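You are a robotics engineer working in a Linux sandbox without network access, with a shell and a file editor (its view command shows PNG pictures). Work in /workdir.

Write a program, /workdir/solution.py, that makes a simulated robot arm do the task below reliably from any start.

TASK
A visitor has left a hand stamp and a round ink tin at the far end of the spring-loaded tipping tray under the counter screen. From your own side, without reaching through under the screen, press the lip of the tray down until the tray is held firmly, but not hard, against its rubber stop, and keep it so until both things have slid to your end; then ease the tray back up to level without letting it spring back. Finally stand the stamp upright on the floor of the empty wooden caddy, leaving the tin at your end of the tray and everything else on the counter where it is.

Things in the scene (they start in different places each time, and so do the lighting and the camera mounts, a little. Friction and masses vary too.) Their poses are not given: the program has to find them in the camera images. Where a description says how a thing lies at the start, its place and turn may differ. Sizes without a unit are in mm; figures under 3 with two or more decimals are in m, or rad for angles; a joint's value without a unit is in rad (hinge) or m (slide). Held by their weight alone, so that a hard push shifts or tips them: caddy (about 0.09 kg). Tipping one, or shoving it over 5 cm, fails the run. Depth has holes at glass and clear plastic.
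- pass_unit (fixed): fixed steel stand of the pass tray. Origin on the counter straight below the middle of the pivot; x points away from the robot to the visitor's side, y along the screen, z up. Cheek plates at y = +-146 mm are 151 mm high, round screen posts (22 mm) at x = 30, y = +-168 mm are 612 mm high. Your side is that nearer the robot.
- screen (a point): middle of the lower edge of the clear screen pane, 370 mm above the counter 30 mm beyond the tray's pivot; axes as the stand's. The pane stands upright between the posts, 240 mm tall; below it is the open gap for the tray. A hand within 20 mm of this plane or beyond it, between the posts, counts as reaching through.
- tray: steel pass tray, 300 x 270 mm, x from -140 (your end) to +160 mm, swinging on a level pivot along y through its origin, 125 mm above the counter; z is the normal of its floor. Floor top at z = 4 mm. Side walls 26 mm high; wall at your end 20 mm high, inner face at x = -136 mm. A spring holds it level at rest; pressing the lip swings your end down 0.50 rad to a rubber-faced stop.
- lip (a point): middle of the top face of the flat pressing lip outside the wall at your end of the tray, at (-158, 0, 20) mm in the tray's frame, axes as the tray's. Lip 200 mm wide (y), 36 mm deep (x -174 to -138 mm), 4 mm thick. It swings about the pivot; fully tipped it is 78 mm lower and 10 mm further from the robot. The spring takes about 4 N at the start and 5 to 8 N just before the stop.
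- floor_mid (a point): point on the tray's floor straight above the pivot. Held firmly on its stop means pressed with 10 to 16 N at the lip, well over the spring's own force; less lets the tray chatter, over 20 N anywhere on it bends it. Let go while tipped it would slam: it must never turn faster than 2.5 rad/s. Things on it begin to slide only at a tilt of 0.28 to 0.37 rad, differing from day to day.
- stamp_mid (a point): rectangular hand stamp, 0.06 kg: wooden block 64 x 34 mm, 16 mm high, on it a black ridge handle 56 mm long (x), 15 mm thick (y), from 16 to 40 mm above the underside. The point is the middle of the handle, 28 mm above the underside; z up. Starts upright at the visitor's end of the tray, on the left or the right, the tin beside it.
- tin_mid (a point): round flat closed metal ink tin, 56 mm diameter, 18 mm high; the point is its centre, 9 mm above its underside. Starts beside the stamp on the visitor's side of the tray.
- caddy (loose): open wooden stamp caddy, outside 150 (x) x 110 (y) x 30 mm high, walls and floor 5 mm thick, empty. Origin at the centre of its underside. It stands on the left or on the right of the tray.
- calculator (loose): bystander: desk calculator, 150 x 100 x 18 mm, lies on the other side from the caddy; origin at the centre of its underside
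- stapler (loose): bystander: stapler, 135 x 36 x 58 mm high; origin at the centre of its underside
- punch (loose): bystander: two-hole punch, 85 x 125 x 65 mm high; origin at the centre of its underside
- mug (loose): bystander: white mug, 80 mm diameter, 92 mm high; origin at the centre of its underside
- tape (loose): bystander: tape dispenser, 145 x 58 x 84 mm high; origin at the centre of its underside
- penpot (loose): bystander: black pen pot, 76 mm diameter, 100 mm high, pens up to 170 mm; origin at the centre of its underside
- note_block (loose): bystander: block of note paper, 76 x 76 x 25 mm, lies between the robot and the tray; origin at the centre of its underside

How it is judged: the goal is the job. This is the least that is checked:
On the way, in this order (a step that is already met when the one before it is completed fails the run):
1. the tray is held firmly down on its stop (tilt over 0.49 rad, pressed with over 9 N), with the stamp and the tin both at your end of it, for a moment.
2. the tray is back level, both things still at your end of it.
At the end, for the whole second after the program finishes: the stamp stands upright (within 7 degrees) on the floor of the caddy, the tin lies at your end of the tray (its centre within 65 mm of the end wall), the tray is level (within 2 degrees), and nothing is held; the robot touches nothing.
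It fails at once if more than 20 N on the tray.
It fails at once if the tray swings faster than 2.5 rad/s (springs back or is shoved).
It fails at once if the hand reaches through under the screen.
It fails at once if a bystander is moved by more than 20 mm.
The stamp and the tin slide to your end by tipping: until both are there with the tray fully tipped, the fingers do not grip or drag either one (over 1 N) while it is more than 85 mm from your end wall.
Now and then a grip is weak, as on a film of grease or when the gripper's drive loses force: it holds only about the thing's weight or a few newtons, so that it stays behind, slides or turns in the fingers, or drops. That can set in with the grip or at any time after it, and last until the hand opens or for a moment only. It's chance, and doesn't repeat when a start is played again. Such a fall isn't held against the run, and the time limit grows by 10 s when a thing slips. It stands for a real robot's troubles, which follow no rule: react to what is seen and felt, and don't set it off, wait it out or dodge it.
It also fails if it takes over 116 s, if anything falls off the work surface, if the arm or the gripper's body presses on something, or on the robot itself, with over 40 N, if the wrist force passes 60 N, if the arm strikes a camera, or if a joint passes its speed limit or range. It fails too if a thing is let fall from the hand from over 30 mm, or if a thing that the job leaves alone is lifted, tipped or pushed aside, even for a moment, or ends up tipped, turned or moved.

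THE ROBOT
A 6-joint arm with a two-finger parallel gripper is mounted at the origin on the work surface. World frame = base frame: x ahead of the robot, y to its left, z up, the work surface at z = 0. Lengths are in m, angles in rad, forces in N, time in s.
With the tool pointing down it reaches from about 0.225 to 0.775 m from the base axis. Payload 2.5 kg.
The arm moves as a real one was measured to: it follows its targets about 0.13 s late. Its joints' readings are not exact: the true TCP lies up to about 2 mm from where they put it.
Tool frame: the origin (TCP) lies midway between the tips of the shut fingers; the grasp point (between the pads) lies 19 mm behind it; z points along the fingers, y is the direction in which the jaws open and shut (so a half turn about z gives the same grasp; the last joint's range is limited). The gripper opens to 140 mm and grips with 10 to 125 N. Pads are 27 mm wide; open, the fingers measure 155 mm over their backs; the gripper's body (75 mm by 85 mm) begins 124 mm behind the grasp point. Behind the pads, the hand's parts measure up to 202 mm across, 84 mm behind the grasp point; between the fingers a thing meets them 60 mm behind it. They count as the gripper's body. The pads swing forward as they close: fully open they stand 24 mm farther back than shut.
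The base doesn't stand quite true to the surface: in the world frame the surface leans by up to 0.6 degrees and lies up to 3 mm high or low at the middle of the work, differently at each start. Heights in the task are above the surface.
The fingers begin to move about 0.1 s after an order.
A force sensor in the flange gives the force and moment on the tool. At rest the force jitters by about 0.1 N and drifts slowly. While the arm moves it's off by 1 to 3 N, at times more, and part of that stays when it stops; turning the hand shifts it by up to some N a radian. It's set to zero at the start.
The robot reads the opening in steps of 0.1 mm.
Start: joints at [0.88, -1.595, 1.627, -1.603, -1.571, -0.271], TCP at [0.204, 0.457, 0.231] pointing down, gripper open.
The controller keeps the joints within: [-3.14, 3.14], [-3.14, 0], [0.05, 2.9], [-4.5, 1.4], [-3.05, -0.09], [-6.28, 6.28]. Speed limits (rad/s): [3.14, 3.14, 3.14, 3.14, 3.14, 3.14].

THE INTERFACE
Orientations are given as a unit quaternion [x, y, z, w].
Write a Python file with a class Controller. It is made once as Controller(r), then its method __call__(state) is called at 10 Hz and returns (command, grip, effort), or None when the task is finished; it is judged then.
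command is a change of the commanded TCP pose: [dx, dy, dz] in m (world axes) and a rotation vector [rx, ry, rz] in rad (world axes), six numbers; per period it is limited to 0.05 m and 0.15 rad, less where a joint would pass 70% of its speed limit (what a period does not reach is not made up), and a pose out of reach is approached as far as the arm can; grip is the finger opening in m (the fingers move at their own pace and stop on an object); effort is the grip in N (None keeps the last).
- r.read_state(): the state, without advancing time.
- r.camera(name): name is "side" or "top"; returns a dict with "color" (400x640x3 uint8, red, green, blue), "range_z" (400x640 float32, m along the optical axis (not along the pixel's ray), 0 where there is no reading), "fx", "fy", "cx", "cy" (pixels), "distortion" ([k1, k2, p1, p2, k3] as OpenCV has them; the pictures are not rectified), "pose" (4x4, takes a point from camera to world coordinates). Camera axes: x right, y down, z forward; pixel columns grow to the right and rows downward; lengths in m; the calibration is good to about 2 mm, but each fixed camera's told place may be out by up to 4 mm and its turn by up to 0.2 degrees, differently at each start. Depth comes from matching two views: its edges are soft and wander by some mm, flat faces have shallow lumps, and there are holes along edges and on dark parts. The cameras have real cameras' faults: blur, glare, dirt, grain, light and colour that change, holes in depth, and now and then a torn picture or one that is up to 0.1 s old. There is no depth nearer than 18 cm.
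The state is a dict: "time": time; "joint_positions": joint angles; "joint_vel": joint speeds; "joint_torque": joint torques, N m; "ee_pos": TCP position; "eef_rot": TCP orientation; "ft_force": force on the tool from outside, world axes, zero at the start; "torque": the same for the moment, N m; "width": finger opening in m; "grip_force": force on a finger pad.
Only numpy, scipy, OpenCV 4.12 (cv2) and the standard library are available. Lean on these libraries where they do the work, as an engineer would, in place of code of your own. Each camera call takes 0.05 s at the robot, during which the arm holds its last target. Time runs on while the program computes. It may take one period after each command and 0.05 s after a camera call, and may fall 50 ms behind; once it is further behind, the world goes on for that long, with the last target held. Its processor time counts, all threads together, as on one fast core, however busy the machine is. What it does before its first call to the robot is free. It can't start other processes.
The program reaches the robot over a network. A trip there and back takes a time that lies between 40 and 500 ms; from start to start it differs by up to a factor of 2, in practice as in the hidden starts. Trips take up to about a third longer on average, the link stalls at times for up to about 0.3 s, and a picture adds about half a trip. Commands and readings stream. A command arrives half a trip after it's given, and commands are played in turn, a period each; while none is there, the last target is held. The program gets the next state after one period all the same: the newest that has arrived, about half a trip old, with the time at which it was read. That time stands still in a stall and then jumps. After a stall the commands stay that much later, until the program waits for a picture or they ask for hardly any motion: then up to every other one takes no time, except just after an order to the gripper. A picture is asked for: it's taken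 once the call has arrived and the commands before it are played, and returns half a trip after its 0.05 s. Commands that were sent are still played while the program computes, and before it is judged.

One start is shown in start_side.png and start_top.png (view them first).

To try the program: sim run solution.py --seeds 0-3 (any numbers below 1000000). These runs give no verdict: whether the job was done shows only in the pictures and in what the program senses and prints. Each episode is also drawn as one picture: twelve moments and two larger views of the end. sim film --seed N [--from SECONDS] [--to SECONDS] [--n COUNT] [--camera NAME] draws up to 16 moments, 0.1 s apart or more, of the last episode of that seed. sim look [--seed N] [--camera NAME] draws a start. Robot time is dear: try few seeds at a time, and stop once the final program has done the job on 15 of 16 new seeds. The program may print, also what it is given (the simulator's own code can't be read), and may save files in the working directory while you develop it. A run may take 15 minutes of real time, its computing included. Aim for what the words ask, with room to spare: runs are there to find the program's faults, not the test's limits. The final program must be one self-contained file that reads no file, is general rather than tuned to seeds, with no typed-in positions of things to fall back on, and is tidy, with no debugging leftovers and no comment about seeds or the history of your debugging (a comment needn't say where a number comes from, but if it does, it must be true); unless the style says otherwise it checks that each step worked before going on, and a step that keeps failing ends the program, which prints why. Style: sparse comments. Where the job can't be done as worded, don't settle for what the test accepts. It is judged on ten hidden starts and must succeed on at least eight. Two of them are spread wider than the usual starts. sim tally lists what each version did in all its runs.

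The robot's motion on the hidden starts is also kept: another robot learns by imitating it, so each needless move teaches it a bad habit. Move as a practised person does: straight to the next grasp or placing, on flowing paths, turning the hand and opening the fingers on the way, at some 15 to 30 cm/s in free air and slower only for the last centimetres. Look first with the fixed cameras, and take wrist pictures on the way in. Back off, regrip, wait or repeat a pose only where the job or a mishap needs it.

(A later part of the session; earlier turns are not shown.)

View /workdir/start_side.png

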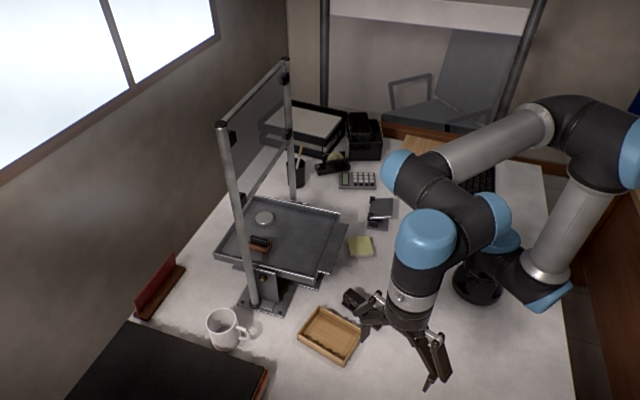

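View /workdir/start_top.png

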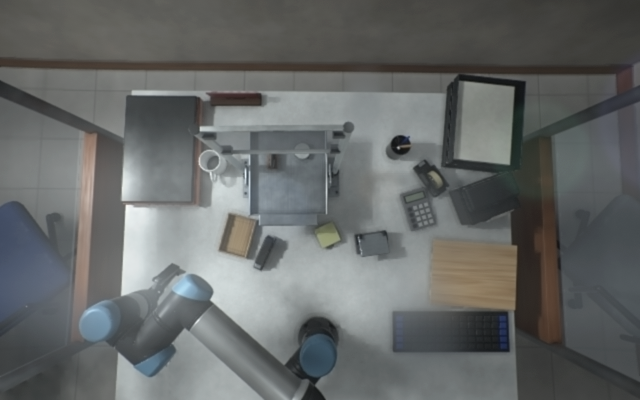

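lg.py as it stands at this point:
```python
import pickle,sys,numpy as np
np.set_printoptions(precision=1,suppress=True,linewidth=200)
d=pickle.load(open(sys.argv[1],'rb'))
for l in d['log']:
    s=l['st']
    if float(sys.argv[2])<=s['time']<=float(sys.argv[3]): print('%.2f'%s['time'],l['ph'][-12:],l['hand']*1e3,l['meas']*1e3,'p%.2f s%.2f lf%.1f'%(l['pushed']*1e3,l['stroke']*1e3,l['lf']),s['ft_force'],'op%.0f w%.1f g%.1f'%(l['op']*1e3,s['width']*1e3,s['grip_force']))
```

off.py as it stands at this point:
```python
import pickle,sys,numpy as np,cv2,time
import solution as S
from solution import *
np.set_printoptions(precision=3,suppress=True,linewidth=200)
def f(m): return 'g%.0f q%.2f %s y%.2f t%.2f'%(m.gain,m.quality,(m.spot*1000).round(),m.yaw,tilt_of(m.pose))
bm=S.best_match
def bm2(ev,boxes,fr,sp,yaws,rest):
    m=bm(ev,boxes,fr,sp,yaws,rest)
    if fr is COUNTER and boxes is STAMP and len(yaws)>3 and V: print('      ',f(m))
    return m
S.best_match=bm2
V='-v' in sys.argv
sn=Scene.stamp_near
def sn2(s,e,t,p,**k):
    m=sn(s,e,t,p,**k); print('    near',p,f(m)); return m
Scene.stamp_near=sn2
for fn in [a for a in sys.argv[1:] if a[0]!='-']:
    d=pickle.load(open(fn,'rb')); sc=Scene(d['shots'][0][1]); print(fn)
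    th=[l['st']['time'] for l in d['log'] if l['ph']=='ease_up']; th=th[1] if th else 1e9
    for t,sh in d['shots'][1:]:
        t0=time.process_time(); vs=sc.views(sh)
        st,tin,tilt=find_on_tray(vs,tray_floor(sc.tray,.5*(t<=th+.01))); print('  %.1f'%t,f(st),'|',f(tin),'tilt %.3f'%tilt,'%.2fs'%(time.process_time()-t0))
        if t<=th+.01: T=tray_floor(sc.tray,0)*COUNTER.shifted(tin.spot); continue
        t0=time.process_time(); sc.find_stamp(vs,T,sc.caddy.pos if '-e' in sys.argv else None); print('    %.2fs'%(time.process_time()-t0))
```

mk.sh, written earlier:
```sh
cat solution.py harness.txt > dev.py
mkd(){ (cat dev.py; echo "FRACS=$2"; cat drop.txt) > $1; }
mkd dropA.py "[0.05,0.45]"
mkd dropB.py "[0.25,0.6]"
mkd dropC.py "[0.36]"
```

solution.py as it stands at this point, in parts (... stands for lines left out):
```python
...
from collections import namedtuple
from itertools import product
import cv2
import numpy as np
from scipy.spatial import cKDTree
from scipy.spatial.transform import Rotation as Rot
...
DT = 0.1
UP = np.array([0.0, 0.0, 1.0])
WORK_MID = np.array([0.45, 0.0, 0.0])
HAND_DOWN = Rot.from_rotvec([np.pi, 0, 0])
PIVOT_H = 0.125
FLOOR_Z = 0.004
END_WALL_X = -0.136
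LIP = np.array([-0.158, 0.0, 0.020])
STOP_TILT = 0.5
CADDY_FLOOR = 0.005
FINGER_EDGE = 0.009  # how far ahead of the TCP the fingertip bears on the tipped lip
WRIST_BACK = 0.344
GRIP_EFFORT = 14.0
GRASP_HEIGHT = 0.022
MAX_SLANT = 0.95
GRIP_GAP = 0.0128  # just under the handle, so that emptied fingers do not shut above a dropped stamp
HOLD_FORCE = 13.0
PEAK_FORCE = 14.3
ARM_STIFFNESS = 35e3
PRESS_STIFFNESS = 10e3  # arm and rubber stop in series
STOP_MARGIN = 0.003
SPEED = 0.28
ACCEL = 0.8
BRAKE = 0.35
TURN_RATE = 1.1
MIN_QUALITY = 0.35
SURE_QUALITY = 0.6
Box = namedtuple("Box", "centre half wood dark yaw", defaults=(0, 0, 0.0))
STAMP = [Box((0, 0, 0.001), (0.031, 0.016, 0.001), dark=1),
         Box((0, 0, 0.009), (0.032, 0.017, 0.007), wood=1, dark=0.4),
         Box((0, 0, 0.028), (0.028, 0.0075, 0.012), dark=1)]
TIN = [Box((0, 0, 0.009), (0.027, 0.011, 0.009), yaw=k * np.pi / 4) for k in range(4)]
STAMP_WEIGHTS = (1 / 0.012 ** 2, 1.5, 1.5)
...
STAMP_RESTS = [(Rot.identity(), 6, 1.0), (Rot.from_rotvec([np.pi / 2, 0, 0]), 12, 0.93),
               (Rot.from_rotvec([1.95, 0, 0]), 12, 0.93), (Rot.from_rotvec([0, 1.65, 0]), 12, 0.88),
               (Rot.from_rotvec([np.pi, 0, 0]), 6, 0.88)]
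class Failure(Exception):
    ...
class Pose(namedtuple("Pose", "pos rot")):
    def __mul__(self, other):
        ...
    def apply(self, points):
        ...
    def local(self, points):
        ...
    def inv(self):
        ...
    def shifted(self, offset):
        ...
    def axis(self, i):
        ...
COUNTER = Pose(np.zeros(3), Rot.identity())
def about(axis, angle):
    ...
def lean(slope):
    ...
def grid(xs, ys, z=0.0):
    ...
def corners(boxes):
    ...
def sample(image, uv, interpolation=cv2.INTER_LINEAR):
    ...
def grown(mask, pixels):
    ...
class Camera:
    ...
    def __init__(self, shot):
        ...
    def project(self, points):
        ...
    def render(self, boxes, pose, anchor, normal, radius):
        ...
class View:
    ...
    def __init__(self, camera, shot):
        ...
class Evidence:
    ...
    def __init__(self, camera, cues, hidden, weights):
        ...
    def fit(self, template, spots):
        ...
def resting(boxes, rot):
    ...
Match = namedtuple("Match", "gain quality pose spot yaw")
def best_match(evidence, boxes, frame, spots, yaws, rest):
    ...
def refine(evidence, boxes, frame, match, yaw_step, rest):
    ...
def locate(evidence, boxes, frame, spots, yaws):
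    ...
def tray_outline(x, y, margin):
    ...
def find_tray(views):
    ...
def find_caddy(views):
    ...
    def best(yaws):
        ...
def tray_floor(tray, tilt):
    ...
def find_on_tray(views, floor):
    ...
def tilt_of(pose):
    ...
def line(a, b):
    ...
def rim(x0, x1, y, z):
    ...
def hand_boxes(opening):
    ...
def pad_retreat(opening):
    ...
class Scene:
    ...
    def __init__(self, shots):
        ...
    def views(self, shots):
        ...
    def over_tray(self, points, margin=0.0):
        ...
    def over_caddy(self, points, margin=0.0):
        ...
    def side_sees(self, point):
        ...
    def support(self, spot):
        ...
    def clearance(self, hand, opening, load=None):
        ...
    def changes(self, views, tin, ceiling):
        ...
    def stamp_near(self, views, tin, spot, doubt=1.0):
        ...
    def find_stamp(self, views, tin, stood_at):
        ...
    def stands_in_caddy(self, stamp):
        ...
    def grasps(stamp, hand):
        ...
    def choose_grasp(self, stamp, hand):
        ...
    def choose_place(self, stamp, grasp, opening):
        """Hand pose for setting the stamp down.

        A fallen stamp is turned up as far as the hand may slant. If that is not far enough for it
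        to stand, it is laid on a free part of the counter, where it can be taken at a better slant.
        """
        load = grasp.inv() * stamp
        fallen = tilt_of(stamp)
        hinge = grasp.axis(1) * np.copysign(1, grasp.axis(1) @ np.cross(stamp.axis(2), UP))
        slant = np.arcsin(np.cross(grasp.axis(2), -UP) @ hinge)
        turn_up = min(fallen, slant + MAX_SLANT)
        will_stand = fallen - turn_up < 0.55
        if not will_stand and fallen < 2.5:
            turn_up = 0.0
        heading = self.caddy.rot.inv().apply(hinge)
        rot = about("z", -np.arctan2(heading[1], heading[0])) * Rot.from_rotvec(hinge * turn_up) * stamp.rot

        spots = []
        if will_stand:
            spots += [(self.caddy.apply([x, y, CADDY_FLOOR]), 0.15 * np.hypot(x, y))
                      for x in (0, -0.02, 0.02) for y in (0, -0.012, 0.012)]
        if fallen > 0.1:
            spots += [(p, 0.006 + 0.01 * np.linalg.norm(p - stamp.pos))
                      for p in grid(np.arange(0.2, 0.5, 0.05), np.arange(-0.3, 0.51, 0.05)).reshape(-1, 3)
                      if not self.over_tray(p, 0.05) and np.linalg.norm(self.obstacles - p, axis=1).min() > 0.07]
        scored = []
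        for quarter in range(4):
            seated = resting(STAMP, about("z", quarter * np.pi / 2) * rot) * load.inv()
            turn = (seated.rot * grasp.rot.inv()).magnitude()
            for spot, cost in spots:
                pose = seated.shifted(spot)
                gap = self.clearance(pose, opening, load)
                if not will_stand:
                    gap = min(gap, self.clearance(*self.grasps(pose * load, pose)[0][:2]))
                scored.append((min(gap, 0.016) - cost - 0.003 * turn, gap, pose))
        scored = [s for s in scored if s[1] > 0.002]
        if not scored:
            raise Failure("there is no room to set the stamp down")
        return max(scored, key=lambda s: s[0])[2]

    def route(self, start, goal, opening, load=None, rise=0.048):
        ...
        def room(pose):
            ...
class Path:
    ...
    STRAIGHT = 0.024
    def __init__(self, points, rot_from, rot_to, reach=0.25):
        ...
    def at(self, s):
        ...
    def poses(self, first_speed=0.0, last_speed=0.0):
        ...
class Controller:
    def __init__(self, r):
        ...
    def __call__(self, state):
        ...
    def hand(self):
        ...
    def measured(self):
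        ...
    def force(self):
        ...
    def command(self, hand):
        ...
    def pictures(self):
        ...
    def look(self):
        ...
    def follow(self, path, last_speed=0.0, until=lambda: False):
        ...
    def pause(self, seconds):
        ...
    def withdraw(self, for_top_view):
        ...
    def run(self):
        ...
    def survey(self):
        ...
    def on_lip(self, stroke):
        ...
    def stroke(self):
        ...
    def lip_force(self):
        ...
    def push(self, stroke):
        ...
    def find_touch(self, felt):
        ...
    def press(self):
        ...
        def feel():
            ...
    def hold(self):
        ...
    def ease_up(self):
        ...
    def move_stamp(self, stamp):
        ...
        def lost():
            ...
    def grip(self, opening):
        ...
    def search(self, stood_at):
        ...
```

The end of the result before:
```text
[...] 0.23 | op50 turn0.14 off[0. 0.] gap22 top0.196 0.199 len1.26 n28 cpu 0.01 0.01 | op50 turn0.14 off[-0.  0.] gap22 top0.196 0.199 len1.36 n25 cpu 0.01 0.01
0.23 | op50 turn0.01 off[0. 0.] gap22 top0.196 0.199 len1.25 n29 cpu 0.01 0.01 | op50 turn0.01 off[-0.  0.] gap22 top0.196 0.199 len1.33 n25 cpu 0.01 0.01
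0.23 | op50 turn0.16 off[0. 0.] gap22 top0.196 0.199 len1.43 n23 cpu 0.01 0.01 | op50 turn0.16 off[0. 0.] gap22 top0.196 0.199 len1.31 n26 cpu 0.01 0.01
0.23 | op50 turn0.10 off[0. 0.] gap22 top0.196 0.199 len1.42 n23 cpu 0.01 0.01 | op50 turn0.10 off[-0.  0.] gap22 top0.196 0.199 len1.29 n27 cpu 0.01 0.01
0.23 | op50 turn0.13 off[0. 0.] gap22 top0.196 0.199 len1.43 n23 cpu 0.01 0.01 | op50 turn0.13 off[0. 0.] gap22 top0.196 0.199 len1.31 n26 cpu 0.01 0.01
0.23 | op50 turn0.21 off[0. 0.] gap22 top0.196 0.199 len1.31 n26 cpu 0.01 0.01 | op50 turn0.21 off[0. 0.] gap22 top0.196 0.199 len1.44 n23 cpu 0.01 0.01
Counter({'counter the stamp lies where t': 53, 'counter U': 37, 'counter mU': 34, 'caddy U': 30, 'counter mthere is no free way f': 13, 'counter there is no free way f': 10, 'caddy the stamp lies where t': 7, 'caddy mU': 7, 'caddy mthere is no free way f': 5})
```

```bash
cd /workdir; python3 - <<'E'
s=open('solution.py').read()
a='''                      if not self.over_tray(p, 0.05) and np.linalg.norm(self.obstacles - p, axis=1).min() > 0.07]'''
assert a in s
s=s.replace(a,'''                      if np.linalg.norm(p) > 0.31 and not self.over_tray(p, 0.06)
                      and np.linalg.norm(self.obstacles - p, axis=1).min() > 0.07]''')
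open('solution.py','w').write(s)
l=open('lay.txt').read()
l=l.replace("range(400)","range(3000)").replace("rng.uniform(.3,.5),np.sign(sc.caddy.pos[1])*rng.uniform(.0,.35)","rng.uniform(.2,.4),rng.uniform(.1,.45)").replace("rng.uniform(-1.2,1.2)","rng.uniform(-1.5,1.5)")
l=l.replace("            if np.linalg.norm(sc.obst","            if np.linalg.norm(p)>.32 and np.linalg.norm(sc.obst")
l=l.replace("end=resting(STAMP,about('z',rng.uniform(-.5,.5))*Rot.from_rotvec(1.75*j)","end=resting(STAMP,about('z',rng.uniform(-.5,.5))*Rot.from_rotvec(1.8*j)")
open('lay.txt','w').write(l)
E
export OMP_NUM_THREADS=1; python3 plan.py | tail -1; sh mk.sh; mv data/run* old; sim run lay0.py --seeds 23-25
```

```text
Counter({'counter the stamp lies where t': 53, 'counter mU': 41, 'counter U': 41, 'caddy U': 29, 'caddy mU': 9, 'caddy the stamp lies where t': 7, 'counter mthere is no free way f': 6, 'counter there is no free way f': 6, 'caddy mthere is no free way f': 3, 'caddy there is no free way f': 1})
seed 23: ran (57.21 s, 2.9 s of it while the program computed)
  peaks (forces smoothed over 0.04 s; joint_speed as a share of its limit): {'wrist_N': 13.81, 'joint_speed': 0.37}
  printed:
      lay 0 [0.325 0.414 0.   ] [ 0.6 -0.8 -0.2]
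      found t=28.7 [315. 423.  22.] tilt 1.95 z [ 0.5 -0.8 -0.4]
    the stamp slipped from the fingers
      found t=36.2 [298. 419.  22.] tilt 1.95 z [ 0.2 -0.9 -0.4]
      found t=45.4 [298. 398.   0.] tilt 0.00 z [0. 0. 1.]
      found t=55.3 [ 394. -335.    5.] tilt 0.00 z [0. 0. 1.]
    done: the stamp stands in the caddy
    data/run_1799227845973754511.pkl follow@0.0 press@3.8 pause@11.3 ease_up@12.8 follow@14.2 grip@15.5 follow@16.2 pause@19.5 follow@19.9 grip@22.2 follow@22.9 pause@25.4 follow@25.8 follow@27.7 grip@31.5 follow@32.1 follow@33.7 follow@35.3 grip@39.0 follow@39.7 move_stamp@42.1 pause@42.5 follow@42.7 follow@44.3 grip@48.2 follow@49.0 move_stamp@52.7 pause@53.1 follow@53.3 end@54.3
    tray [ 0.606 -0.071] caddy [ 0.395 -0.335] touch -4.0 stop-expected 1.8 peak 12.4 hold 12.0 release 2.5 looks 6
    place force 6.7 carry w [14.2, 63.0] g [14.6, 15.1] cpu [('press/follow', 0.27), ('hold/pause', 0.25), ('move_stamp/move_stamp/follow', 0.75), ('move_stamp/move_stamp/follow', 0.79), ('move_stamp/move_stamp/follow', 0.7), ('', 0.52)]
seed 24: ran (49.35 s, 2.17 s of it while the program computed)
  peaks (forces smoothed over 0.04 s; joint_speed as a share of its limit): {'wrist_N': 13.83, 'joint_speed': 0.51}
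  printed:
      lay 5 [0.213 0.338 0.   ] [-0.7  0.7 -0.2]
      found t=28.7 [222. 328.  22.] tilt 1.95 z [-0.7  0.7 -0.4]
      found t=37.5 [201. 348.   0.] tilt 0.00 z [0. 0. 1.]
      found t=47.4 [ 414. -309.    5.] tilt 0.00 z [0. 0. 1.]
    done: the stamp stands in the caddy
    data/run_1799227811732005260.pkl follow@0.0 press@3.8 pause@11.1 ease_up@12.7 follow@14.1 grip@15.3 follow@16.2 pause@19.4 follow@19.8 grip@22.1 follow@23.0 pause@25.4 follow@25.9 follow@27.6 grip@31.3 follow@32.0 move_stamp@34.3 pause@34.7 follow@34.9 follow@36.5 grip@40.4 follow@41.2 move_stamp@44.7 pause@45.1 follow@45.3 end@46.2
    tray [ 0.6   -0.053] caddy [ 0.415 -0.315] touch -0.3 stop-expected 1.1 peak 13.3 hold 13.1 release 3.6 looks 5
    place force 5.5 carry w [14.3, 63.0] g [14.4, 14.9] cpu [('press/follow', 0.32), ('hold/pause', 0.24), ('move_stamp/move_stamp/follow', 0.77), ('move_stamp/move_stamp/follow', 0.72), ('', 0.57)]
seed 25: ran (51.73 s, 2.19 s of it while the program computed)
  peaks (forces smoothed over 0.04 s; joint_speed as a share of its limit): {'wrist_N': 14.35, 'joint_speed': 0.37}
  printed:
      lay 5 [0.263 0.412 0.   ] [ 0.2 -0.9 -0.2]
      found t=29.8 [259. 426.  22.] tilt 1.95 z [ 0.1 -0.9 -0.4]
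      found t=39.1 [247. 452.   0.] tilt 0.00 z [0. 0. 1.]
      found t=49.8 [ 462. -324.    5.] tilt 0.00 z [0. 0. 1.]
    done: the stamp stands in the caddy
    data/run_1799227821376300638.pkl follow@0.0 press@3.8 pause@12.4 ease_up@14.0 follow@15.4 grip@16.7 follow@17.5 pause@20.4 follow@20.8 grip@23.1 follow@23.9 pause@26.2 follow@26.8 follow@28.6 grip@32.4 follow@33.1 move_stamp@35.4 pause@35.8 follow@36.0 follow@37.8 grip@42.2 follow@43.0 move_stamp@47.0 pause@47.4 follow@47.6 end@48.6
    tray [ 0.596 -0.03 ] caddy [ 0.465 -0.33 ] touch -0.9 stop-expected 2.3 peak 13.0 hold 13.0 release 2.8 looks 5
    place force 6.2 carry w [14.3, 63.0] g [14.2, 14.9] cpu [('press/follow', 0.29), ('hold/pause', 0.22), ('move_stamp/move_stamp/follow', 0.78), ('move_stamp/move_stamp/follow', 0.74), ('', 0.55)]
seed 23 drawn, picture: /workdir/pics/film_69_23.png
seed 24 drawn, picture: /workdir/pics/film_69_24.png
seed 25 drawn, picture: /workdir/pics/film_69_25.png
3 run
```

View /workdir/pics/film_69_23.png

```bash
cd /workdir; python3 lg.py data/run_1799227845973754511.pkl 31.3 34| sed 's/  */ /g' | awk '{print $1,$2,$(NF-5),$(NF-4),$(NF-3),$(NF-2),$(NF-1),$NF}'; OMP_NUM_THREADS=1 python3 off.py -v data/run* | grep -v 't1.65\|t3.14\|s$'; cat solution.py
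```

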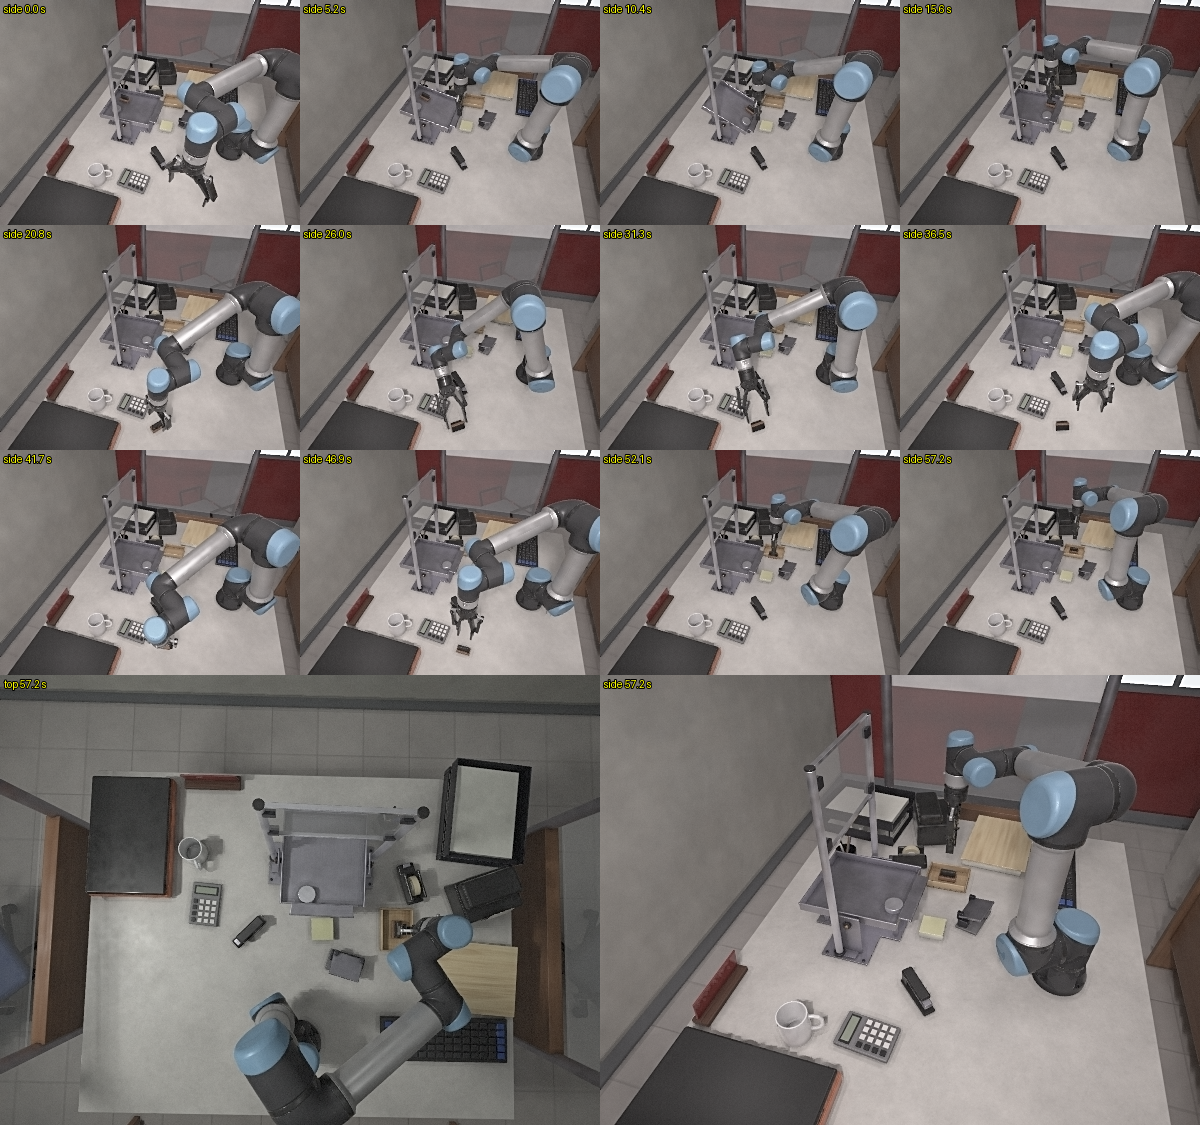

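```text
31.36 stamp/follow [-1.9 3. 0.8] op90 w90.0 g0.0
31.47 e_stamp/grip [-3.6 2.9 1.4] op13 w90.0 g0.0
31.55 e_stamp/grip [-2.2 2.7 0.8] op13 w90.0 g0.0
31.67 e_stamp/grip [-2.9 2.3 1.4] op13 w90.0 g0.0
31.72 e_stamp/grip [-2.9 2.3 0.7] op13 w90.0 g0.0
31.86 e_stamp/grip [-2.8 2.7 1.4] op13 w90.0 g0.0
31.94 e_stamp/grip [-2.8 2.6 1.8] op13 w82.1 g0.0
32.08 e_stamp/grip [-3.4 1.2 6.1] op13 w63.0 g16.5
32.12 stamp/follow [-3.7 1.1 6.4] op13 w63.0 g16.5
32.26 stamp/follow [-3.3 2.3 3.4] op13 w63.0 g16.4
32.36 stamp/follow [-2.4 2.8 2.8] op13 w63.5 g9.2
32.44 stamp/follow [-3. 2.8 2.7] op13 w63.5 g8.9
32.53 stamp/follow [-2.8 2.6 2.5] op13 w63.5 g8.9
32.67 stamp/follow [-3.6 2.6 0.9] op13 w63.5 g8.9
32.72 stamp/follow [-2.3 3.2 0.2] op13 w63.5 g8.9
32.87 stamp/follow [-2.3 0.8 -0.2] op13 w63.5 g8.9
32.96 stamp/follow [-2.3 1.3 1.3] op13 w63.5 g8.9
33.03 stamp/follow [-3. 2.5 1.3] op13 w63.5 g8.9
33.17 stamp/follow [-2.6 2.1 -1.1] op13 w63.5 g8.9
33.25 stamp/follow [-3.1 1.7 0.2] op13 w63.5 g8.9
33.37 stamp/follow [-2.7 3.6 0.7] op13 w63.5 g8.8
33.47 stamp/follow [-1.3 3.9 0.2] op13 w63.5 g8.4
33.57 stamp/follow [-1.9 4.2 -0.9] op13 w63.5 g5.8
33.67 hdraw/follow [-2.9 3.7 -1.5] op86 w30.8 g0.0
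33.75 hdraw/follow [-1.3 2.9 -0.6] op86 w13.0 g0.0
33.87 hdraw/follow [-1.8 1.5 -0.7] op86 w12.8 g0.0
33.95 hdraw/follow [-1. 2.7 -0.7] op86 w12.8 g0.0
data/run_1799227811732005260.pkl
       g2752 q0.95 [210. 337.   0.] y1.05 t0.00
       g2989 q0.90 [207. 340.   0.] y4.19 t1.57
       g3202 q1.06 [210. 340.   0.] y4.19 t1.95
    near [0.21  0.34  0.035] g3406 q1.18 [210. 340.   0.] y3.93 t1.95
       g2884 q0.94 [199. 346.   0.] y0.00 t0.00
       g2384 q0.69 [199. 343.   0.] y0.00 t1.57
       g2654 q0.84 [199. 343.   0.] y0.00 t1.95
    near [0.211 0.355 0.038] g3101 q1.01 [201. 348.   0.] y0.26 t0.00
       g1002 q1.04 [ 413. -309.    5.] y0.00 t0.00
       g995 q0.97 [ 413. -309.    5.] y3.14 t1.57
       g998 q1.09 [ 416. -312.    5.] y3.14 t1.95
    near [ 0.407 -0.309  0.034] g1011 q1.05 [ 414. -309.    5.] y0.16 t0.00
data/run_1799227821376300638.pkl
       g2724 q0.87 [262. 414.   0.] y0.00 t0.00
       g2955 q0.81 [262. 408.   0.] y0.00 t1.57
       g3264 q0.98 [262. 411.   0.] y0.00 t1.95
    near [0.277 0.423 0.039] g3388 q1.04 [262. 410.   0.] y0.16 t1.95
       g1869 q0.61 [247. 453.   0.] y0.00 t0.00
       g1689 q0.87 [247. 453.   0.] y0.00 t1.57
       g1750 q0.81 [244. 450.   0.] y0.00 t1.95
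    near [0.238 0.453 0.033] g1991 q0.67 [247. 452.   0.] y0.26 t0.00
       g964 q1.20 [ 464. -324.    5.] y0.00 t0.00
       g935 q1.14 [ 464. -324.    5.] y3.14 t1.57
       g950 q1.30 [ 464. -327.    5.] y3.14 t1.95
    near [ 0.461 -0.315  0.04 ] g968 q1.24 [ 463. -325.    5.] y0.10 t0.00
data/run_1799227845973754511.pkl
       g3397 q1.11 [323. 412.   0.] y0.52 t0.00
       g3521 q1.00 [326. 409.   0.] y0.52 t1.57
       g3747 q1.16 [326. 409.   0.] y0.52 t1.95
    near [0.311 0.409 0.038] g3795 q1.18 [325. 409.   0.] y0.63 t1.95
       g3154 q1.02 [303. 404.   0.] y0.52 t0.00
       g3336 q0.94 [306. 401.   0.] y0.52 t1.57
       g3515 q1.09 [303. 401.   0.] y0.52 t1.95
    near [0.306 0.41  0.037] g3664 q1.16 [303. 402.   0.] y0.26 t1.95
       g2885 q1.08 [298. 398.   0.] y0.00 t0.00
       g2361 q0.78 [298. 395.   0.] y0.00 t1.57
       g2573 q0.92 [298. 395.   0.] y0.00 t1.95
    near [0.307 0.407 0.036] g2886 q1.09 [298. 398.   0.] y0.00 t0.00
       g467 q0.92 [ 393. -336.    5.] y0.00 t0.00
       g488 q0.94 [ 393. -342.    5.] y0.00 t1.57
       g491 q0.92 [ 393. -342.    5.] y0.00 t1.95
    near [ 0.414 -0.327  0.026] g472 q0.93 [ 394. -335.    5.] y0.00 t0.00
"""Tip the pass tray, let it back up, and stand the stamp in the caddy.

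Positions are kept in the counter frame (the world frame, levelled to the counter top).
"""
from collections import namedtuple
from itertools import product

import cv2
import numpy as np
from scipy.spatial import cKDTree
from scipy.spatial.transform import Rotation as Rot

cv2.setNumThreads(1)

DT = 0.1
UP = np.array([0.0, 0.0, 1.0])
WORK_MID = np.array([0.45, 0.0, 0.0])
HAND_DOWN = Rot.from_rotvec([np.pi, 0, 0])

PIVOT_H = 0.125
FLOOR_Z = 0.004
END_WALL_X = -0.136
LIP = np.array([-0.158, 0.0, 0.020])
STOP_TILT = 0.5
CADDY_FLOOR = 0.005

FINGER_EDGE = 0.009  # how far ahead of the TCP the fingertip bears on the tipped lip
WRIST_BACK = 0.344
GRIP_EFFORT = 14.0
GRASP_HEIGHT = 0.022
MAX_SLANT = 0.95
GRIP_GAP = 0.0128  # just under the handle, so that emptied fingers do not shut above a dropped stamp

HOLD_FORCE = 13.0
PEAK_FORCE = 14.3
ARM_STIFFNESS = 35e3
PRESS_STIFFNESS = 10e3  # arm and rubber stop in series
STOP_MARGIN = 0.003

SPEED = 0.28
ACCEL = 0.8
BRAKE = 0.35
TURN_RATE = 1.1
MIN_QUALITY = 0.35
SURE_QUALITY = 0.6

Box = namedtuple("Box", "centre half wood dark yaw", defaults=(0, 0, 0.0))
STAMP = [Box((0, 0, 0.001), (0.031, 0.016, 0.001), dark=1),
         Box((0, 0, 0.009), (0.032, 0.017, 0.007), wood=1, dark=0.4),
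         Box((0, 0, 0.028), (0.028, 0.0075, 0.012), dark=1)]
TIN = [Box((0, 0, 0.009), (0.027, 0.011, 0.009), yaw=k * np.pi / 4) for k in range(4)]
STAMP_WEIGHTS = (1 / 0.012 ** 2, 1.5, 1.5)
# Ways the stamp can lie: turn from upright, distinct twelfths of a turn about the vertical, credence.
STAMP_RESTS = [(Rot.identity(), 6, 1.0), (Rot.from_rotvec([np.pi / 2, 0, 0]), 12, 0.93),
               (Rot.from_rotvec([1.95, 0, 0]), 12, 0.93), (Rot.from_rotvec([0, 1.65, 0]), 12, 0.88),
               (Rot.from_rotvec([np.pi, 0, 0]), 6, 0.88)]


class Failure(Exception):
    pass


class Pose(namedtuple("Pose", "pos rot")):
    def __mul__(self, other):
        return Pose(self.apply(other.pos), self.rot * other.rot)

    def apply(self, points):
        return np.asarray(points) @ self.rot.as_matrix().T + self.pos

    def local(self, points):
        return (np.asarray(points) - self.pos) @ self.rot.as_matrix()

    def inv(self):
        return Pose(self.local(np.zeros(3)), self.rot.inv())

    def shifted(self, offset):
        return Pose(self.pos + offset, self.rot)

    def axis(self, i):
        return self.rot.as_matrix()[:, i]


COUNTER = Pose(np.zeros(3), Rot.identity())


def about(axis, angle):
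    return Rot.from_rotvec(np.eye(3)["xyz".index(axis)] * angle)


def lean(slope):
    return Rot.from_rotvec([slope[1], -slope[0], 0])


def grid(xs, ys, z=0.0):
    x, y = np.meshgrid(xs, ys, indexing="ij")
    return np.dstack([x, y, np.full_like(x, z)])


def corners(boxes):
    signs = np.array(np.meshgrid(*[[-1, 1]] * 3)).reshape(3, -1).T
    return np.vstack([about("z", b.yaw).apply(signs * b.half) + b.centre for b in boxes])


def sample(image, uv, interpolation=cv2.INTER_LINEAR):
    return cv2.remap(image, uv.astype(np.float32), None, interpolation)


def grown(mask, pixels):
    return cv2.dilate(mask.astype(np.uint8), np.ones((2 * pixels + 1,) * 2, np.uint8)) > 0


class Camera:
    """A fixed camera, with its lean and depth scale referred to the counter top that it sees."""

    def __init__(self, shot):
        self.focal = np.array([shot["fx"], shot["fy"]])
        self.centre = np.array([shot["cx"], shot["cy"]])
        self.distortion = np.asarray(shot["distortion"], float)
        matrix = np.array([[shot["fx"], 0, shot["cx"]], [0, shot["fy"], shot["cy"]], [0, 0, 1]])
        rows, cols = shot["range_z"].shape
        uv = np.dstack(np.meshgrid(np.arange(1.5, cols, 4), np.arange(1.5, rows, 4)))
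        flat = cv2.undistortPoints(uv.reshape(-1, 1, 2), matrix, self.distortion).reshape(uv.shape)
        rays = np.dstack([cv2.resize(flat, (cols, rows)), np.ones((rows, cols))])

        rot, origin = shot["pose"][:3, :3], shot["pose"][:3, 3] - WORK_MID
        p = (rays[::3, ::3] * shot["range_z"][::3, ::3, None]).reshape(-1, 3) @ rot.T + origin
        p = p[(abs(p) < [0.3, 0.45, 0.03]).all(1)]
        if len(p) < 300:
            raise Failure("the counter is not in view")
        basis = np.c_[p[:, :2], np.ones(len(p))]
        plane = np.array([0, 0, np.median(p[:, 2])])
        for tolerance in (0.012, 0.008, 0.006, 0.006):
            near = abs(basis @ plane - p[:, 2]) < tolerance
            plane = np.linalg.lstsq(basis[near], p[near, 2], rcond=None)[0]

        self.slope = plane[:2]
        level = lean(self.slope).inv().as_matrix()
        self.rot = level @ rot
        self.origin = level @ origin + WORK_MID
        self.depth_scale = float(self.origin[2] / (self.origin[2] - plane[2]))
        self.rays = (rays @ self.rot.T).astype(np.float32)

    def project(self, points):
        q = (points - self.origin) @ self.rot
        x, y = q[..., 0] / q[..., 2], q[..., 1] / q[..., 2]
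        k1, k2, p1, p2, k3 = self.distortion
        r2 = x * x + y * y
        gain = 1 + r2 * (k1 + r2 * (k2 + r2 * k3))
        u = x * gain + 2 * p1 * x * y + p2 * (r2 + 2 * x * x)
        v = y * gain + 2 * p2 * x * y + p1 * (r2 + 2 * y * y)
        return np.stack([u, v], -1) * self.focal + self.centre

    def render(self, boxes, pose, anchor, normal, radius):
        """Height, wood and dark cues that the boxes would give, in a patch centred on the anchor."""
        steps = np.arange(-radius - 0.25, radius + 0.5, 0.5)
        uv = np.dstack(np.meshgrid(steps, steps)) + self.project(anchor)
        rays = cv2.remap(self.rays, uv.astype(np.float32), None, cv2.INTER_LINEAR, borderMode=cv2.BORDER_REPLICATE)
        rays = rays.reshape(-1, 3).T
        nearest = np.full(rays.shape[1], np.inf, np.float32)
        cues = np.zeros((rays.shape[1], 3), np.float32)
        for box in boxes:
            frame = pose * Pose(box.centre, about("z", box.yaw))
            inverse = 1 / (frame.rot.as_matrix().T.astype(np.float32) @ rays + np.float32(1e-9))
            middle = -frame.local(self.origin).astype(np.float32)[:, None] * inverse
            span = np.float32(box.half)[:, None] * abs(inverse)
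            enter = (middle - span).max(0)
            hit = (enter < (middle + span).min(0)) & (enter < nearest)
            nearest[hit] = enter[hit]
            cues[hit, 1:] = box.wood, box.dark
        hit = np.isfinite(nearest)
        cues[hit, 0] = (self.origin - anchor) @ normal + nearest[hit] * (normal @ rays[:, hit])
        cues = cv2.resize(cues.reshape(len(steps), -1, 3), None, fx=0.5, fy=0.5, interpolation=cv2.INTER_AREA)
        return np.dstack([cv2.GaussianBlur(cues[..., i], (0, 0), blur) for i, blur in enumerate((1.6, 1.0, 0.7))])


class View:
    """One picture: points in the counter frame, and height, wood and dark cues per pixel."""

    def __init__(self, camera, shot):
        self.camera = camera
        depth = np.where(shot["range_z"] > 0, shot["range_z"] * camera.depth_scale, np.float32(np.nan))
        self.points = camera.rays * depth[..., None] + camera.origin.astype(np.float32)
        self.height = self.points[..., 2]
        color = np.log(cv2.GaussianBlur(shot["color"].astype(np.float32), (0, 0), 0.6) + 5)
        counter = (abs(self.points[::4, ::4] - WORK_MID) < [0.3, 0.45, 0.01]).all(2)
        r, g, b = cv2.split(color - np.median(color[::4, ::4][counter], axis=0))
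        self.cues = np.dstack([self.height, np.minimum(2.5 * (r - g), r - b), -g])


class Evidence:
    """Cues above a background, with a weight for each; the weight is 0 where a cue is missing or hidden."""

    def __init__(self, camera, cues, hidden, weights):
        self.camera = camera
        self.weights = np.float32(weights)
        self.known = (np.isfinite(cues) & ~hidden[..., None]) * self.weights
        scaled = np.nan_to_num(cues) / np.float32([1, 0.45, 0.6])
        self.values = np.clip(scaled, np.float32([-0.01, 0, 0]), np.float32([0.045, 1, 1])) * self.known

    def fit(self, template, spots):
        """At each spot: how much the template explains, and how much of it could be seen."""
        uv = self.camera.project(spots)
        low, high = np.floor(uv.min((0, 1))) - 2, np.ceil(uv.max((0, 1))) + 2
        shift = np.c_[np.eye(2), len(template) // 2 - low]
        size = tuple(np.int32(high - low) + len(template))
        overlap, seen = (cv2.matchTemplate(cv2.warpAffine(image, shift, size, flags=cv2.INTER_NEAREST), t, cv2.TM_CCORR)
                         for image, t in ((self.values, template), (self.known, template ** 2)))
        return sample(2 * overlap - seen, uv - low, cv2.INTER_CUBIC), sample(seen, uv - low)


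def resting(boxes, rot):
    """Pose that centres the turned boxes on the origin with their lowest corner at z = 0."""
    p = rot.apply(corners(boxes))
    return Pose(-np.r_[(p.min(0) + p.max(0))[:2] / 2, p[:, 2].min()], rot)


Match = namedtuple("Match", "gain quality pose spot yaw")


def best_match(evidence, boxes, frame, spots, yaws, rest):
    """Best place among the spots (given in the frame) and best turn for a thing lying as `rest` says."""
    seated = resting(boxes, rest)
    size = np.linalg.norm(seated.apply(corners(boxes)), axis=1).max()
    places = frame.apply(spots)
    anchor = places[spots.shape[0] // 2, spots.shape[1] // 2]
    best = None
    for yaw in yaws:
        pose = Pose(anchor, frame.rot * about("z", yaw)) * seated
        gain = seen = whole = 0
        for e in evidence:
            radius = int(size * e.camera.focal[0] / ((anchor - e.camera.origin) @ e.camera.rot[:, 2])) + 3
            template = e.camera.render(boxes, pose, anchor, frame.axis(2), radius)
            g, s = e.fit(template, places)
            gain, seen, whole = gain + g, seen + s, whole + (template ** 2 * e.weights).sum()
        at = np.unravel_index(gain.argmax(), gain.shape)
        if best is None or gain[at] > best.gain:
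            quality = gain[at] / max(seen[at], 0.3 * whole, 1e-6)
            best = Match(gain[at], quality, pose.shifted(places[at] - anchor), spots[at], yaw)
    return best


def refine(evidence, boxes, frame, match, yaw_step, rest):
    near = grid(*[np.linspace(-0.008, 0.008, 17)] * 2)
    for turn in (yaw_step / 2, yaw_step / 5) if yaw_step else (0,):
        match = best_match(evidence, boxes, frame, match.spot + near, match.yaw + np.unique([-turn, 0, turn]), rest)
    return match


def locate(evidence, boxes, frame, spots, yaws):
    upright = Rot.identity()
    match = best_match(evidence, boxes, frame, spots, yaws, upright)
    return refine(evidence, boxes, frame, match, np.ptp(yaws[:2]), upright)


def tray_outline(x, y, margin):
    body = (x > -0.14 - margin) & (x < 0.16 + margin) & (abs(y) < 0.135 + margin)
    return body | (x > -0.174 - margin) & (x < 0) & (abs(y) < 0.1 + margin)


def find_tray(views):
    """Pose of the level tray, and where each view alone puts its lip."""
    masks = [((v.height > 0.1) & (v.height < 0.18)).astype(np.float32) - (v.height < 0.1) for v in views]
    step, reach = 0.006, 42
    plane = grid(np.arange(0.15, 0.9, step), np.arange(-0.45, 0.45, step), PIVOT_H + LIP[2])
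    votes = np.pad(sum(sample(m, v.camera.project(plane)) for v, m in zip(views, masks)), reach)
    offsets = grid(*[np.arange(-reach, reach + 1) * step] * 2)
    found = []
    for yaw in np.arange(-0.7, 0.71, 0.04):
< truncated lines 339-654 >
...      path = Path(points, start.rot, goal.rot, reach)
            gap = min(room(pose) for pose in path.poses())
            if gap > 0.012:
                return path
            ways.append((gap - 0.02 * path.length, gap, path))
        ways = [way for way in ways if way[1] > 0]
        if not ways:
            raise Failure("there is no free way for the hand")
        return max(ways, key=lambda way: way[0])[2]


class Path:
    """A polyline with rounded corners; the hand turns between the first and the last straight piece."""

    STRAIGHT = 0.024

    def __init__(self, points, rot_from, rot_to, reach=0.25):
        points = [p for i, p in enumerate(points) if i == 0 or np.linalg.norm(p - points[i - 1]) > 1e-4]
        curve = [points[0]]
        t = np.linspace(0, 1, 60)[:, None]
        for i in range(1, len(points) - 1):
            ends = []
            for j in (i - 1, i + 1):
                leg = points[j] - points[i]
                length = np.linalg.norm(leg)
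                room = max(length - self.STRAIGHT, 0.3 * length) if j in (0, len(points) - 1) else length / 2
                ends.append(points[i] + leg / length * min(room, reach))
            curve += list((1 - t) ** 2 * ends[0] + 2 * t * (1 - t) * points[i] + t ** 2 * ends[1])
        curve = np.array(curve + [points[-1]])
        along = np.r_[0, np.linalg.norm(np.diff(curve, axis=0), axis=1).cumsum()]
        self.length = max(along[-1], 1e-4)
        self.s = np.linspace(0, self.length, int(self.length / 0.001) + 3)
        self.points = np.column_stack([np.interp(self.s, along, c) for c in curve.T])
        self.rot, self.turn = rot_from, (rot_to * rot_from.inv()).as_rotvec()
        skip = min(self.STRAIGHT, self.length / 4)
        u = np.clip((self.s - skip) / (self.length - 2 * skip), 0, 1)
        self.share = u * u * (3 - 2 * u)

    def at(self, s):
        return Pose(np.array([np.interp(s, self.s, c) for c in self.points.T]),
                    Rot.from_rotvec(self.turn * np.interp(s, self.s, self.share)) * self.rot)

    def poses(self, first_speed=0.0, last_speed=0.0):
        """One pose for each control period."""
        ds = self.s[1]
        bend = np.linalg.norm(np.gradient(np.gradient(self.points, ds, axis=0), ds, axis=0), axis=1)
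        spin = np.gradient(self.share, ds) * np.linalg.norm(self.turn)
        v = np.minimum.reduce([np.sqrt(ACCEL / (bend + 1e-6)), TURN_RATE / (spin + 1e-6),
                               np.sqrt(last_speed ** 2 + 2 * BRAKE * (self.length - self.s))]).clip(0, SPEED)
        v[0] = first_speed
        ramp = 2 * ACCEL * self.s
        squared = np.minimum.accumulate(v ** 2 - ramp) + ramp
        v = np.sqrt(np.maximum(np.minimum.accumulate((squared + ramp)[::-1])[::-1] - ramp, 0))
        times = np.r_[0, (2 * ds / (v[1:] + v[:-1])).cumsum()]
        ticks = np.linspace(0, times[-1], int(np.ceil(times[-1] / DT)) + 1)[1:]
        return [self.at(s) for s in np.interp(ticks, times, self.s)]


class Controller:
    def __init__(self, r):
        self.r = r
        self.job = self.run()
        self.world = COUNTER
        self.opening = 0.0
        self.target = None
        self.speed = 0.0
        self.touch = 0.0
        self.narrowest = 0.0
        self.force_zero = np.zeros(3)

    def __call__(self, state):
        self.state = state
        self.narrowest = min(self.narrowest, state["width"])
        try:
            return next(self.job, None)
        except Failure as reason:
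            print("stopped:", reason)
            return None

    @property
    def hand(self):
        return self.world.inv() * self.target

    @property
    def measured(self):
        return self.world.local(self.state["ee_pos"])

    @property
    def force(self):
        return np.array(self.state["ft_force"])

    def command(self, hand):
        target = self.world * hand
        change = np.r_[target.pos - self.target.pos, (target.rot * self.target.rot.inv()).as_rotvec()]
        self.target, self.speed = target, np.linalg.norm(change[:3]) / DT
        return change, self.opening, GRIP_EFFORT

    def pictures(self):
        shots = [self.r.camera(name) for name in ("top", "side")]
        self.state, self.speed = self.r.read_state(), 0.0
        return shots

    def look(self):
        return self.scene.views(self.pictures())

    def follow(self, path, last_speed=0.0, until=lambda: False):
        """Returns whether the end was reached."""
        rest = self.force
        for pose in path.poses(self.speed, last_speed):
            if until():
                return False
            if np.linalg.norm(self.force - rest) > 35:
                raise Failure("the hand ran into something")
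            yield self.command(pose)
        return True

    def pause(self, seconds):
        for _ in range(round(seconds / DT)):
            yield self.command(self.hand)

    def withdraw(self, for_top_view):
        """Lifts the hand clear, and draws it back as well if the top camera has to see under it."""
        hand = self.hand
        upright = Rot.align_vectors([-UP], [hand.axis(2)])[0] * hand.rot
        above = hand.pos + UP * np.clip(0.21 - hand.pos[2], 0.04, 0.11)
        points = [hand.pos, above]
        if for_top_view or not self.scene.side_sees(hand.pos):
            back = np.r_[max(above[0] - 0.15, 0.2), above[1], max(above[2], 0.21)]
            back[:2] *= max(1, 0.32 / np.linalg.norm(back[:2]))
            points = [hand.pos, np.r_[hand.pos[:2], back[2]], back]
        yield from self.follow(Path(points, hand.rot, upright, reach=0.04))

    def run(self):
        self.target = Pose(np.array(self.state["ee_pos"]), Rot.from_quat(self.state["eef_rot"]))
        self.survey()
        self.home = self.hand
        yield from self.press()
        stamp = yield from self.hold()
        if not (yield from self.ease_up()):
            yield from self.withdraw(False)
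            stamp = yield from self.search(stamp.pos)
        for _ in range(6):
            stood_at = yield from self.move_stamp(stamp)
            stamp = yield from self.search(stood_at)
            if self.scene.stands_in_caddy(stamp):
                print("done: the stamp stands in the caddy")
                return
        raise Failure("the stamp could not be stood in the caddy")

    def survey(self):
        for tries_left in (2, 1, 0):
            try:
                self.scene = Scene(self.pictures())
                break
            except Failure:
                if not tries_left:
                    raise
        rot = lean(np.mean([camera.slope for camera in self.scene.cameras], axis=0))
        self.world = Pose(WORK_MID - rot.apply(WORK_MID), rot)

    # The press is steered by its stroke: the distance along the lip's arc, 0 with the tray level.

    def on_lip(self, stroke):
        edge = about("y", stroke / LIP[0]).apply(LIP)
        return self.scene.tray * Pose(edge - [FINGER_EDGE, 0, 0], HAND_DOWN)

    @property
    def stroke(self):
        x, _, z = self.scene.tray.local(self.measured) + [FINGER_EDGE, 0, 0]
        return LIP[0] * (np.arctan2(z, -x) - np.arctan2(LIP[2], -LIP[0]))

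    @property
    def lip_force(self):
        return (self.force - self.force_zero) @ tray_floor(self.scene.tray, self.stroke / -LIP[0]).axis(2)

    def push(self, stroke):
        self.pushed = stroke
        return self.command(self.on_lip(stroke))

    def find_touch(self, felt):
        """Strokes just before and after the finger met the lip, from the step in the force."""
        felt = np.array([row for row in felt if -0.03 < row[0] < 0.03])
        lift = felt[:, 3]
        splits = [i for i in range(1, len(felt)) if felt[i, 0] > -0.012 and felt[i - 1, 0] < 0.012]
        i = min(splits, key=lambda i: lift[:i].var() * i + lift[i:].var() * (len(lift) - i), default=None)
        if i is None or np.median(lift[i:]) - np.median(lift[:i]) < 1.8:
            return None
        self.force_zero = np.median(felt[max(i - 5, 0):i, 1:], axis=0)
        return felt[i - 1, 0], felt[i, 0]

    def press(self):
        full = STOP_TILT * -LIP[0]
        felt = []

        def feel():
            felt.append(np.r_[self.stroke, self.force])

        self.pushed = -0.006
        yield from self.follow(self.scene.route(self.hand, self.on_lip(self.pushed), 0.0, rise=0), 0.025, feel)

        touch, goal = None, full - 0.016
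        for _ in range(100):
            feel()
            if touch is None and self.stroke > 0.014:
                touch = self.find_touch(felt)
                if touch is None:
                    yield from self.ease_up()
                    raise Failure("the finger did not meet the lip")
                self.touch = np.mean(touch)
                goal = full + touch[0] * np.cos(STOP_TILT) - STOP_MARGIN
            if touch and goal - self.pushed < 0.0005:
                break
            limit = 0.02 if self.pushed < 0.004 else min(self.speed + 0.025, 0.07)
            yield self.push(self.pushed + min(limit * DT, 0.4 * (goal - self.pushed)))
        else:
            raise Failure("the arm does not follow")

        # The readings come late and the stop is stiff, so the command never leads
        # the measured stroke by more than the force that can be afforded.
        firm = 0
        for _ in range(250):
            force = self.lip_force
            firm = firm + 1 if force > HOLD_FORCE - 2.5 else 0
            wanted = HOLD_FORCE if firm else PEAK_FORCE
            allowed = self.stroke + force / ARM_STIFFNESS + (wanted - force) / PRESS_STIFFNESS
            yield self.push(np.clip(allowed, self.pushed - (0.0005 if firm else 0), self.pushed + 0.0004))
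            if firm == 2:
                return
            if self.pushed > goal + 0.02:
                break
        yield from self.ease_up()
        raise Failure("the tray did not come to its stop")

    def hold(self):
        """Keeps the tray on its stop until both things are down; returns where the stamp will stand once level."""
        floor = tray_floor(self.scene.tray, STOP_TILT)
        deadline = self.state["time"] + 60
        before = np.full(2, np.inf)
        while self.state["time"] < deadline:
            stamp, tin, _ = find_on_tray(self.look(), floor)
            gaps = np.array([floor.local(m.pose.apply(corners(boxes)))[:, 0].min() - END_WALL_X
                             if m.quality > MIN_QUALITY else np.inf for m, boxes in ((stamp, STAMP), (tin, TIN))])
            arrived = all(gap < 0.009 or gap < 0.03 and old - gap < 0.004 for gap, old in zip(gaps, before))
            before = gaps
            error = HOLD_FORCE - self.lip_force
            if abs(error) > 1.7:
                yield self.push(self.pushed + np.clip(0.8 * error / PRESS_STIFFNESS, -0.0006, 0.0003))
            elif arrived:
                yield from self.pause(0.3)
                level = tray_floor(self.scene.tray, 0)
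                self.tin = level * COUNTER.shifted(tin.spot)
                # Squaring the stamp to the tray draws its corner away from the end wall.
                return level * Pose(stamp.spot, about("z", stamp.yaw if abs(stamp.yaw) > 0.3 else 0))
            else:
                yield from self.pause(0.1)
        yield from self.ease_up()
        raise Failure("the stamp and the tin did not both slide down")

    def ease_up(self):
        """Lets the tray up; returns whether it was felt to follow the finger."""
        forces = []
        while self.pushed > self.touch - 0.004:
            speed = min(self.speed + 0.025, 0.075, 0.035 + 2 * max(self.pushed - self.touch, 0))
            yield self.push(self.pushed - speed * DT)
            forces.append(self.lip_force)
        self.world = self.world.shifted(-UP * self.touch)
        return np.median(forces[-3:]) > 0.5

    def move_stamp(self, stamp):
        """One pick and place; returns where the stamp was stood upright, or None if it was not."""
        grasp, opening, width = self.scene.choose_grasp(stamp, self.hand)
        load = grasp.inv() * stamp
        release = min(opening, width + 0.022)
        place = self.scene.choose_place(stamp, grasp, release)
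        self.opening = opening
        yield from self.follow(self.scene.route(self.hand, grasp, opening, rise=0.03))

        held = yield from self.grip(opening)
        self.narrowest = held

        def lost():
            return self.narrowest < max(GRIP_GAP + 0.0005, held - 0.02)

        if held:
            release = min(opening, max(release, held + 0.015))
            yield from self.follow(self.scene.route(grasp, place.shifted(UP * 0.0015), held, load), 0.008, lost)
        if not lost():
            for height in (0.0008, 0.0003, 0.0, 0.0):
                yield self.command(place.shifted(UP * height))
        self.opening = release
        if not (held and lost()):
            yield from self.pause(0.2)
        yield from self.withdraw(for_top_view=lost())
        if lost():
            print("the stamp slipped from the fingers" if held else "the grip did not take")
        return None if lost() or tilt_of(place * load) > 0.1 else place.pos

    def grip(self, opening):
        """Closes the fingers, afresh if the grip feels weak; returns the width held, or 0 if there is none."""
        for tries_left in (2, 1, 0):
            self.opening, before, read_at = GRIP_GAP, np.inf, 0.0
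            for _ in range(30):
                yield self.command(self.hand)
                time, width = self.state["time"], self.state["width"]
                if before < opening - 0.004 and before - width < 0.0003 and time > read_at:
                    break
                before, read_at = width, time
            if not GRIP_GAP + 0.0005 < width < opening - 0.004:
                return 0.0
            if self.state["grip_force"] > 0.8 * GRIP_EFFORT or not tries_left:
                return width
            print("the grip feels weak; gripping again")
            self.opening = opening
            for _ in range(20):
                if self.state["width"] > opening - 0.002:
                    break
                yield self.command(self.hand)

    def search(self, stood_at):
        """Finds the stamp, moving the arm out of view if need be, and checks the tray and the tin."""
        for tries in range(4):
            if tries == 2:
                yield from self.follow(self.scene.route(self.hand, self.home, self.opening, rise=0))
            views = self.look()
            _, tin, tilt = find_on_tray(views, tray_floor(self.scene.tray, 0))
            stamp = self.scene.find_stamp(views, self.tin, stood_at)
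            if abs(tilt) > 0.035:
                problem = "the tray is not level"
            elif tin.quality < MIN_QUALITY or tin.spot[0] > END_WALL_X + 0.065:
                problem = "the tin is not at the near end of the tray"
            elif stamp is None:
                problem = "the stamp is nowhere to be seen"
            else:
                return stamp
        raise Failure(problem)
```

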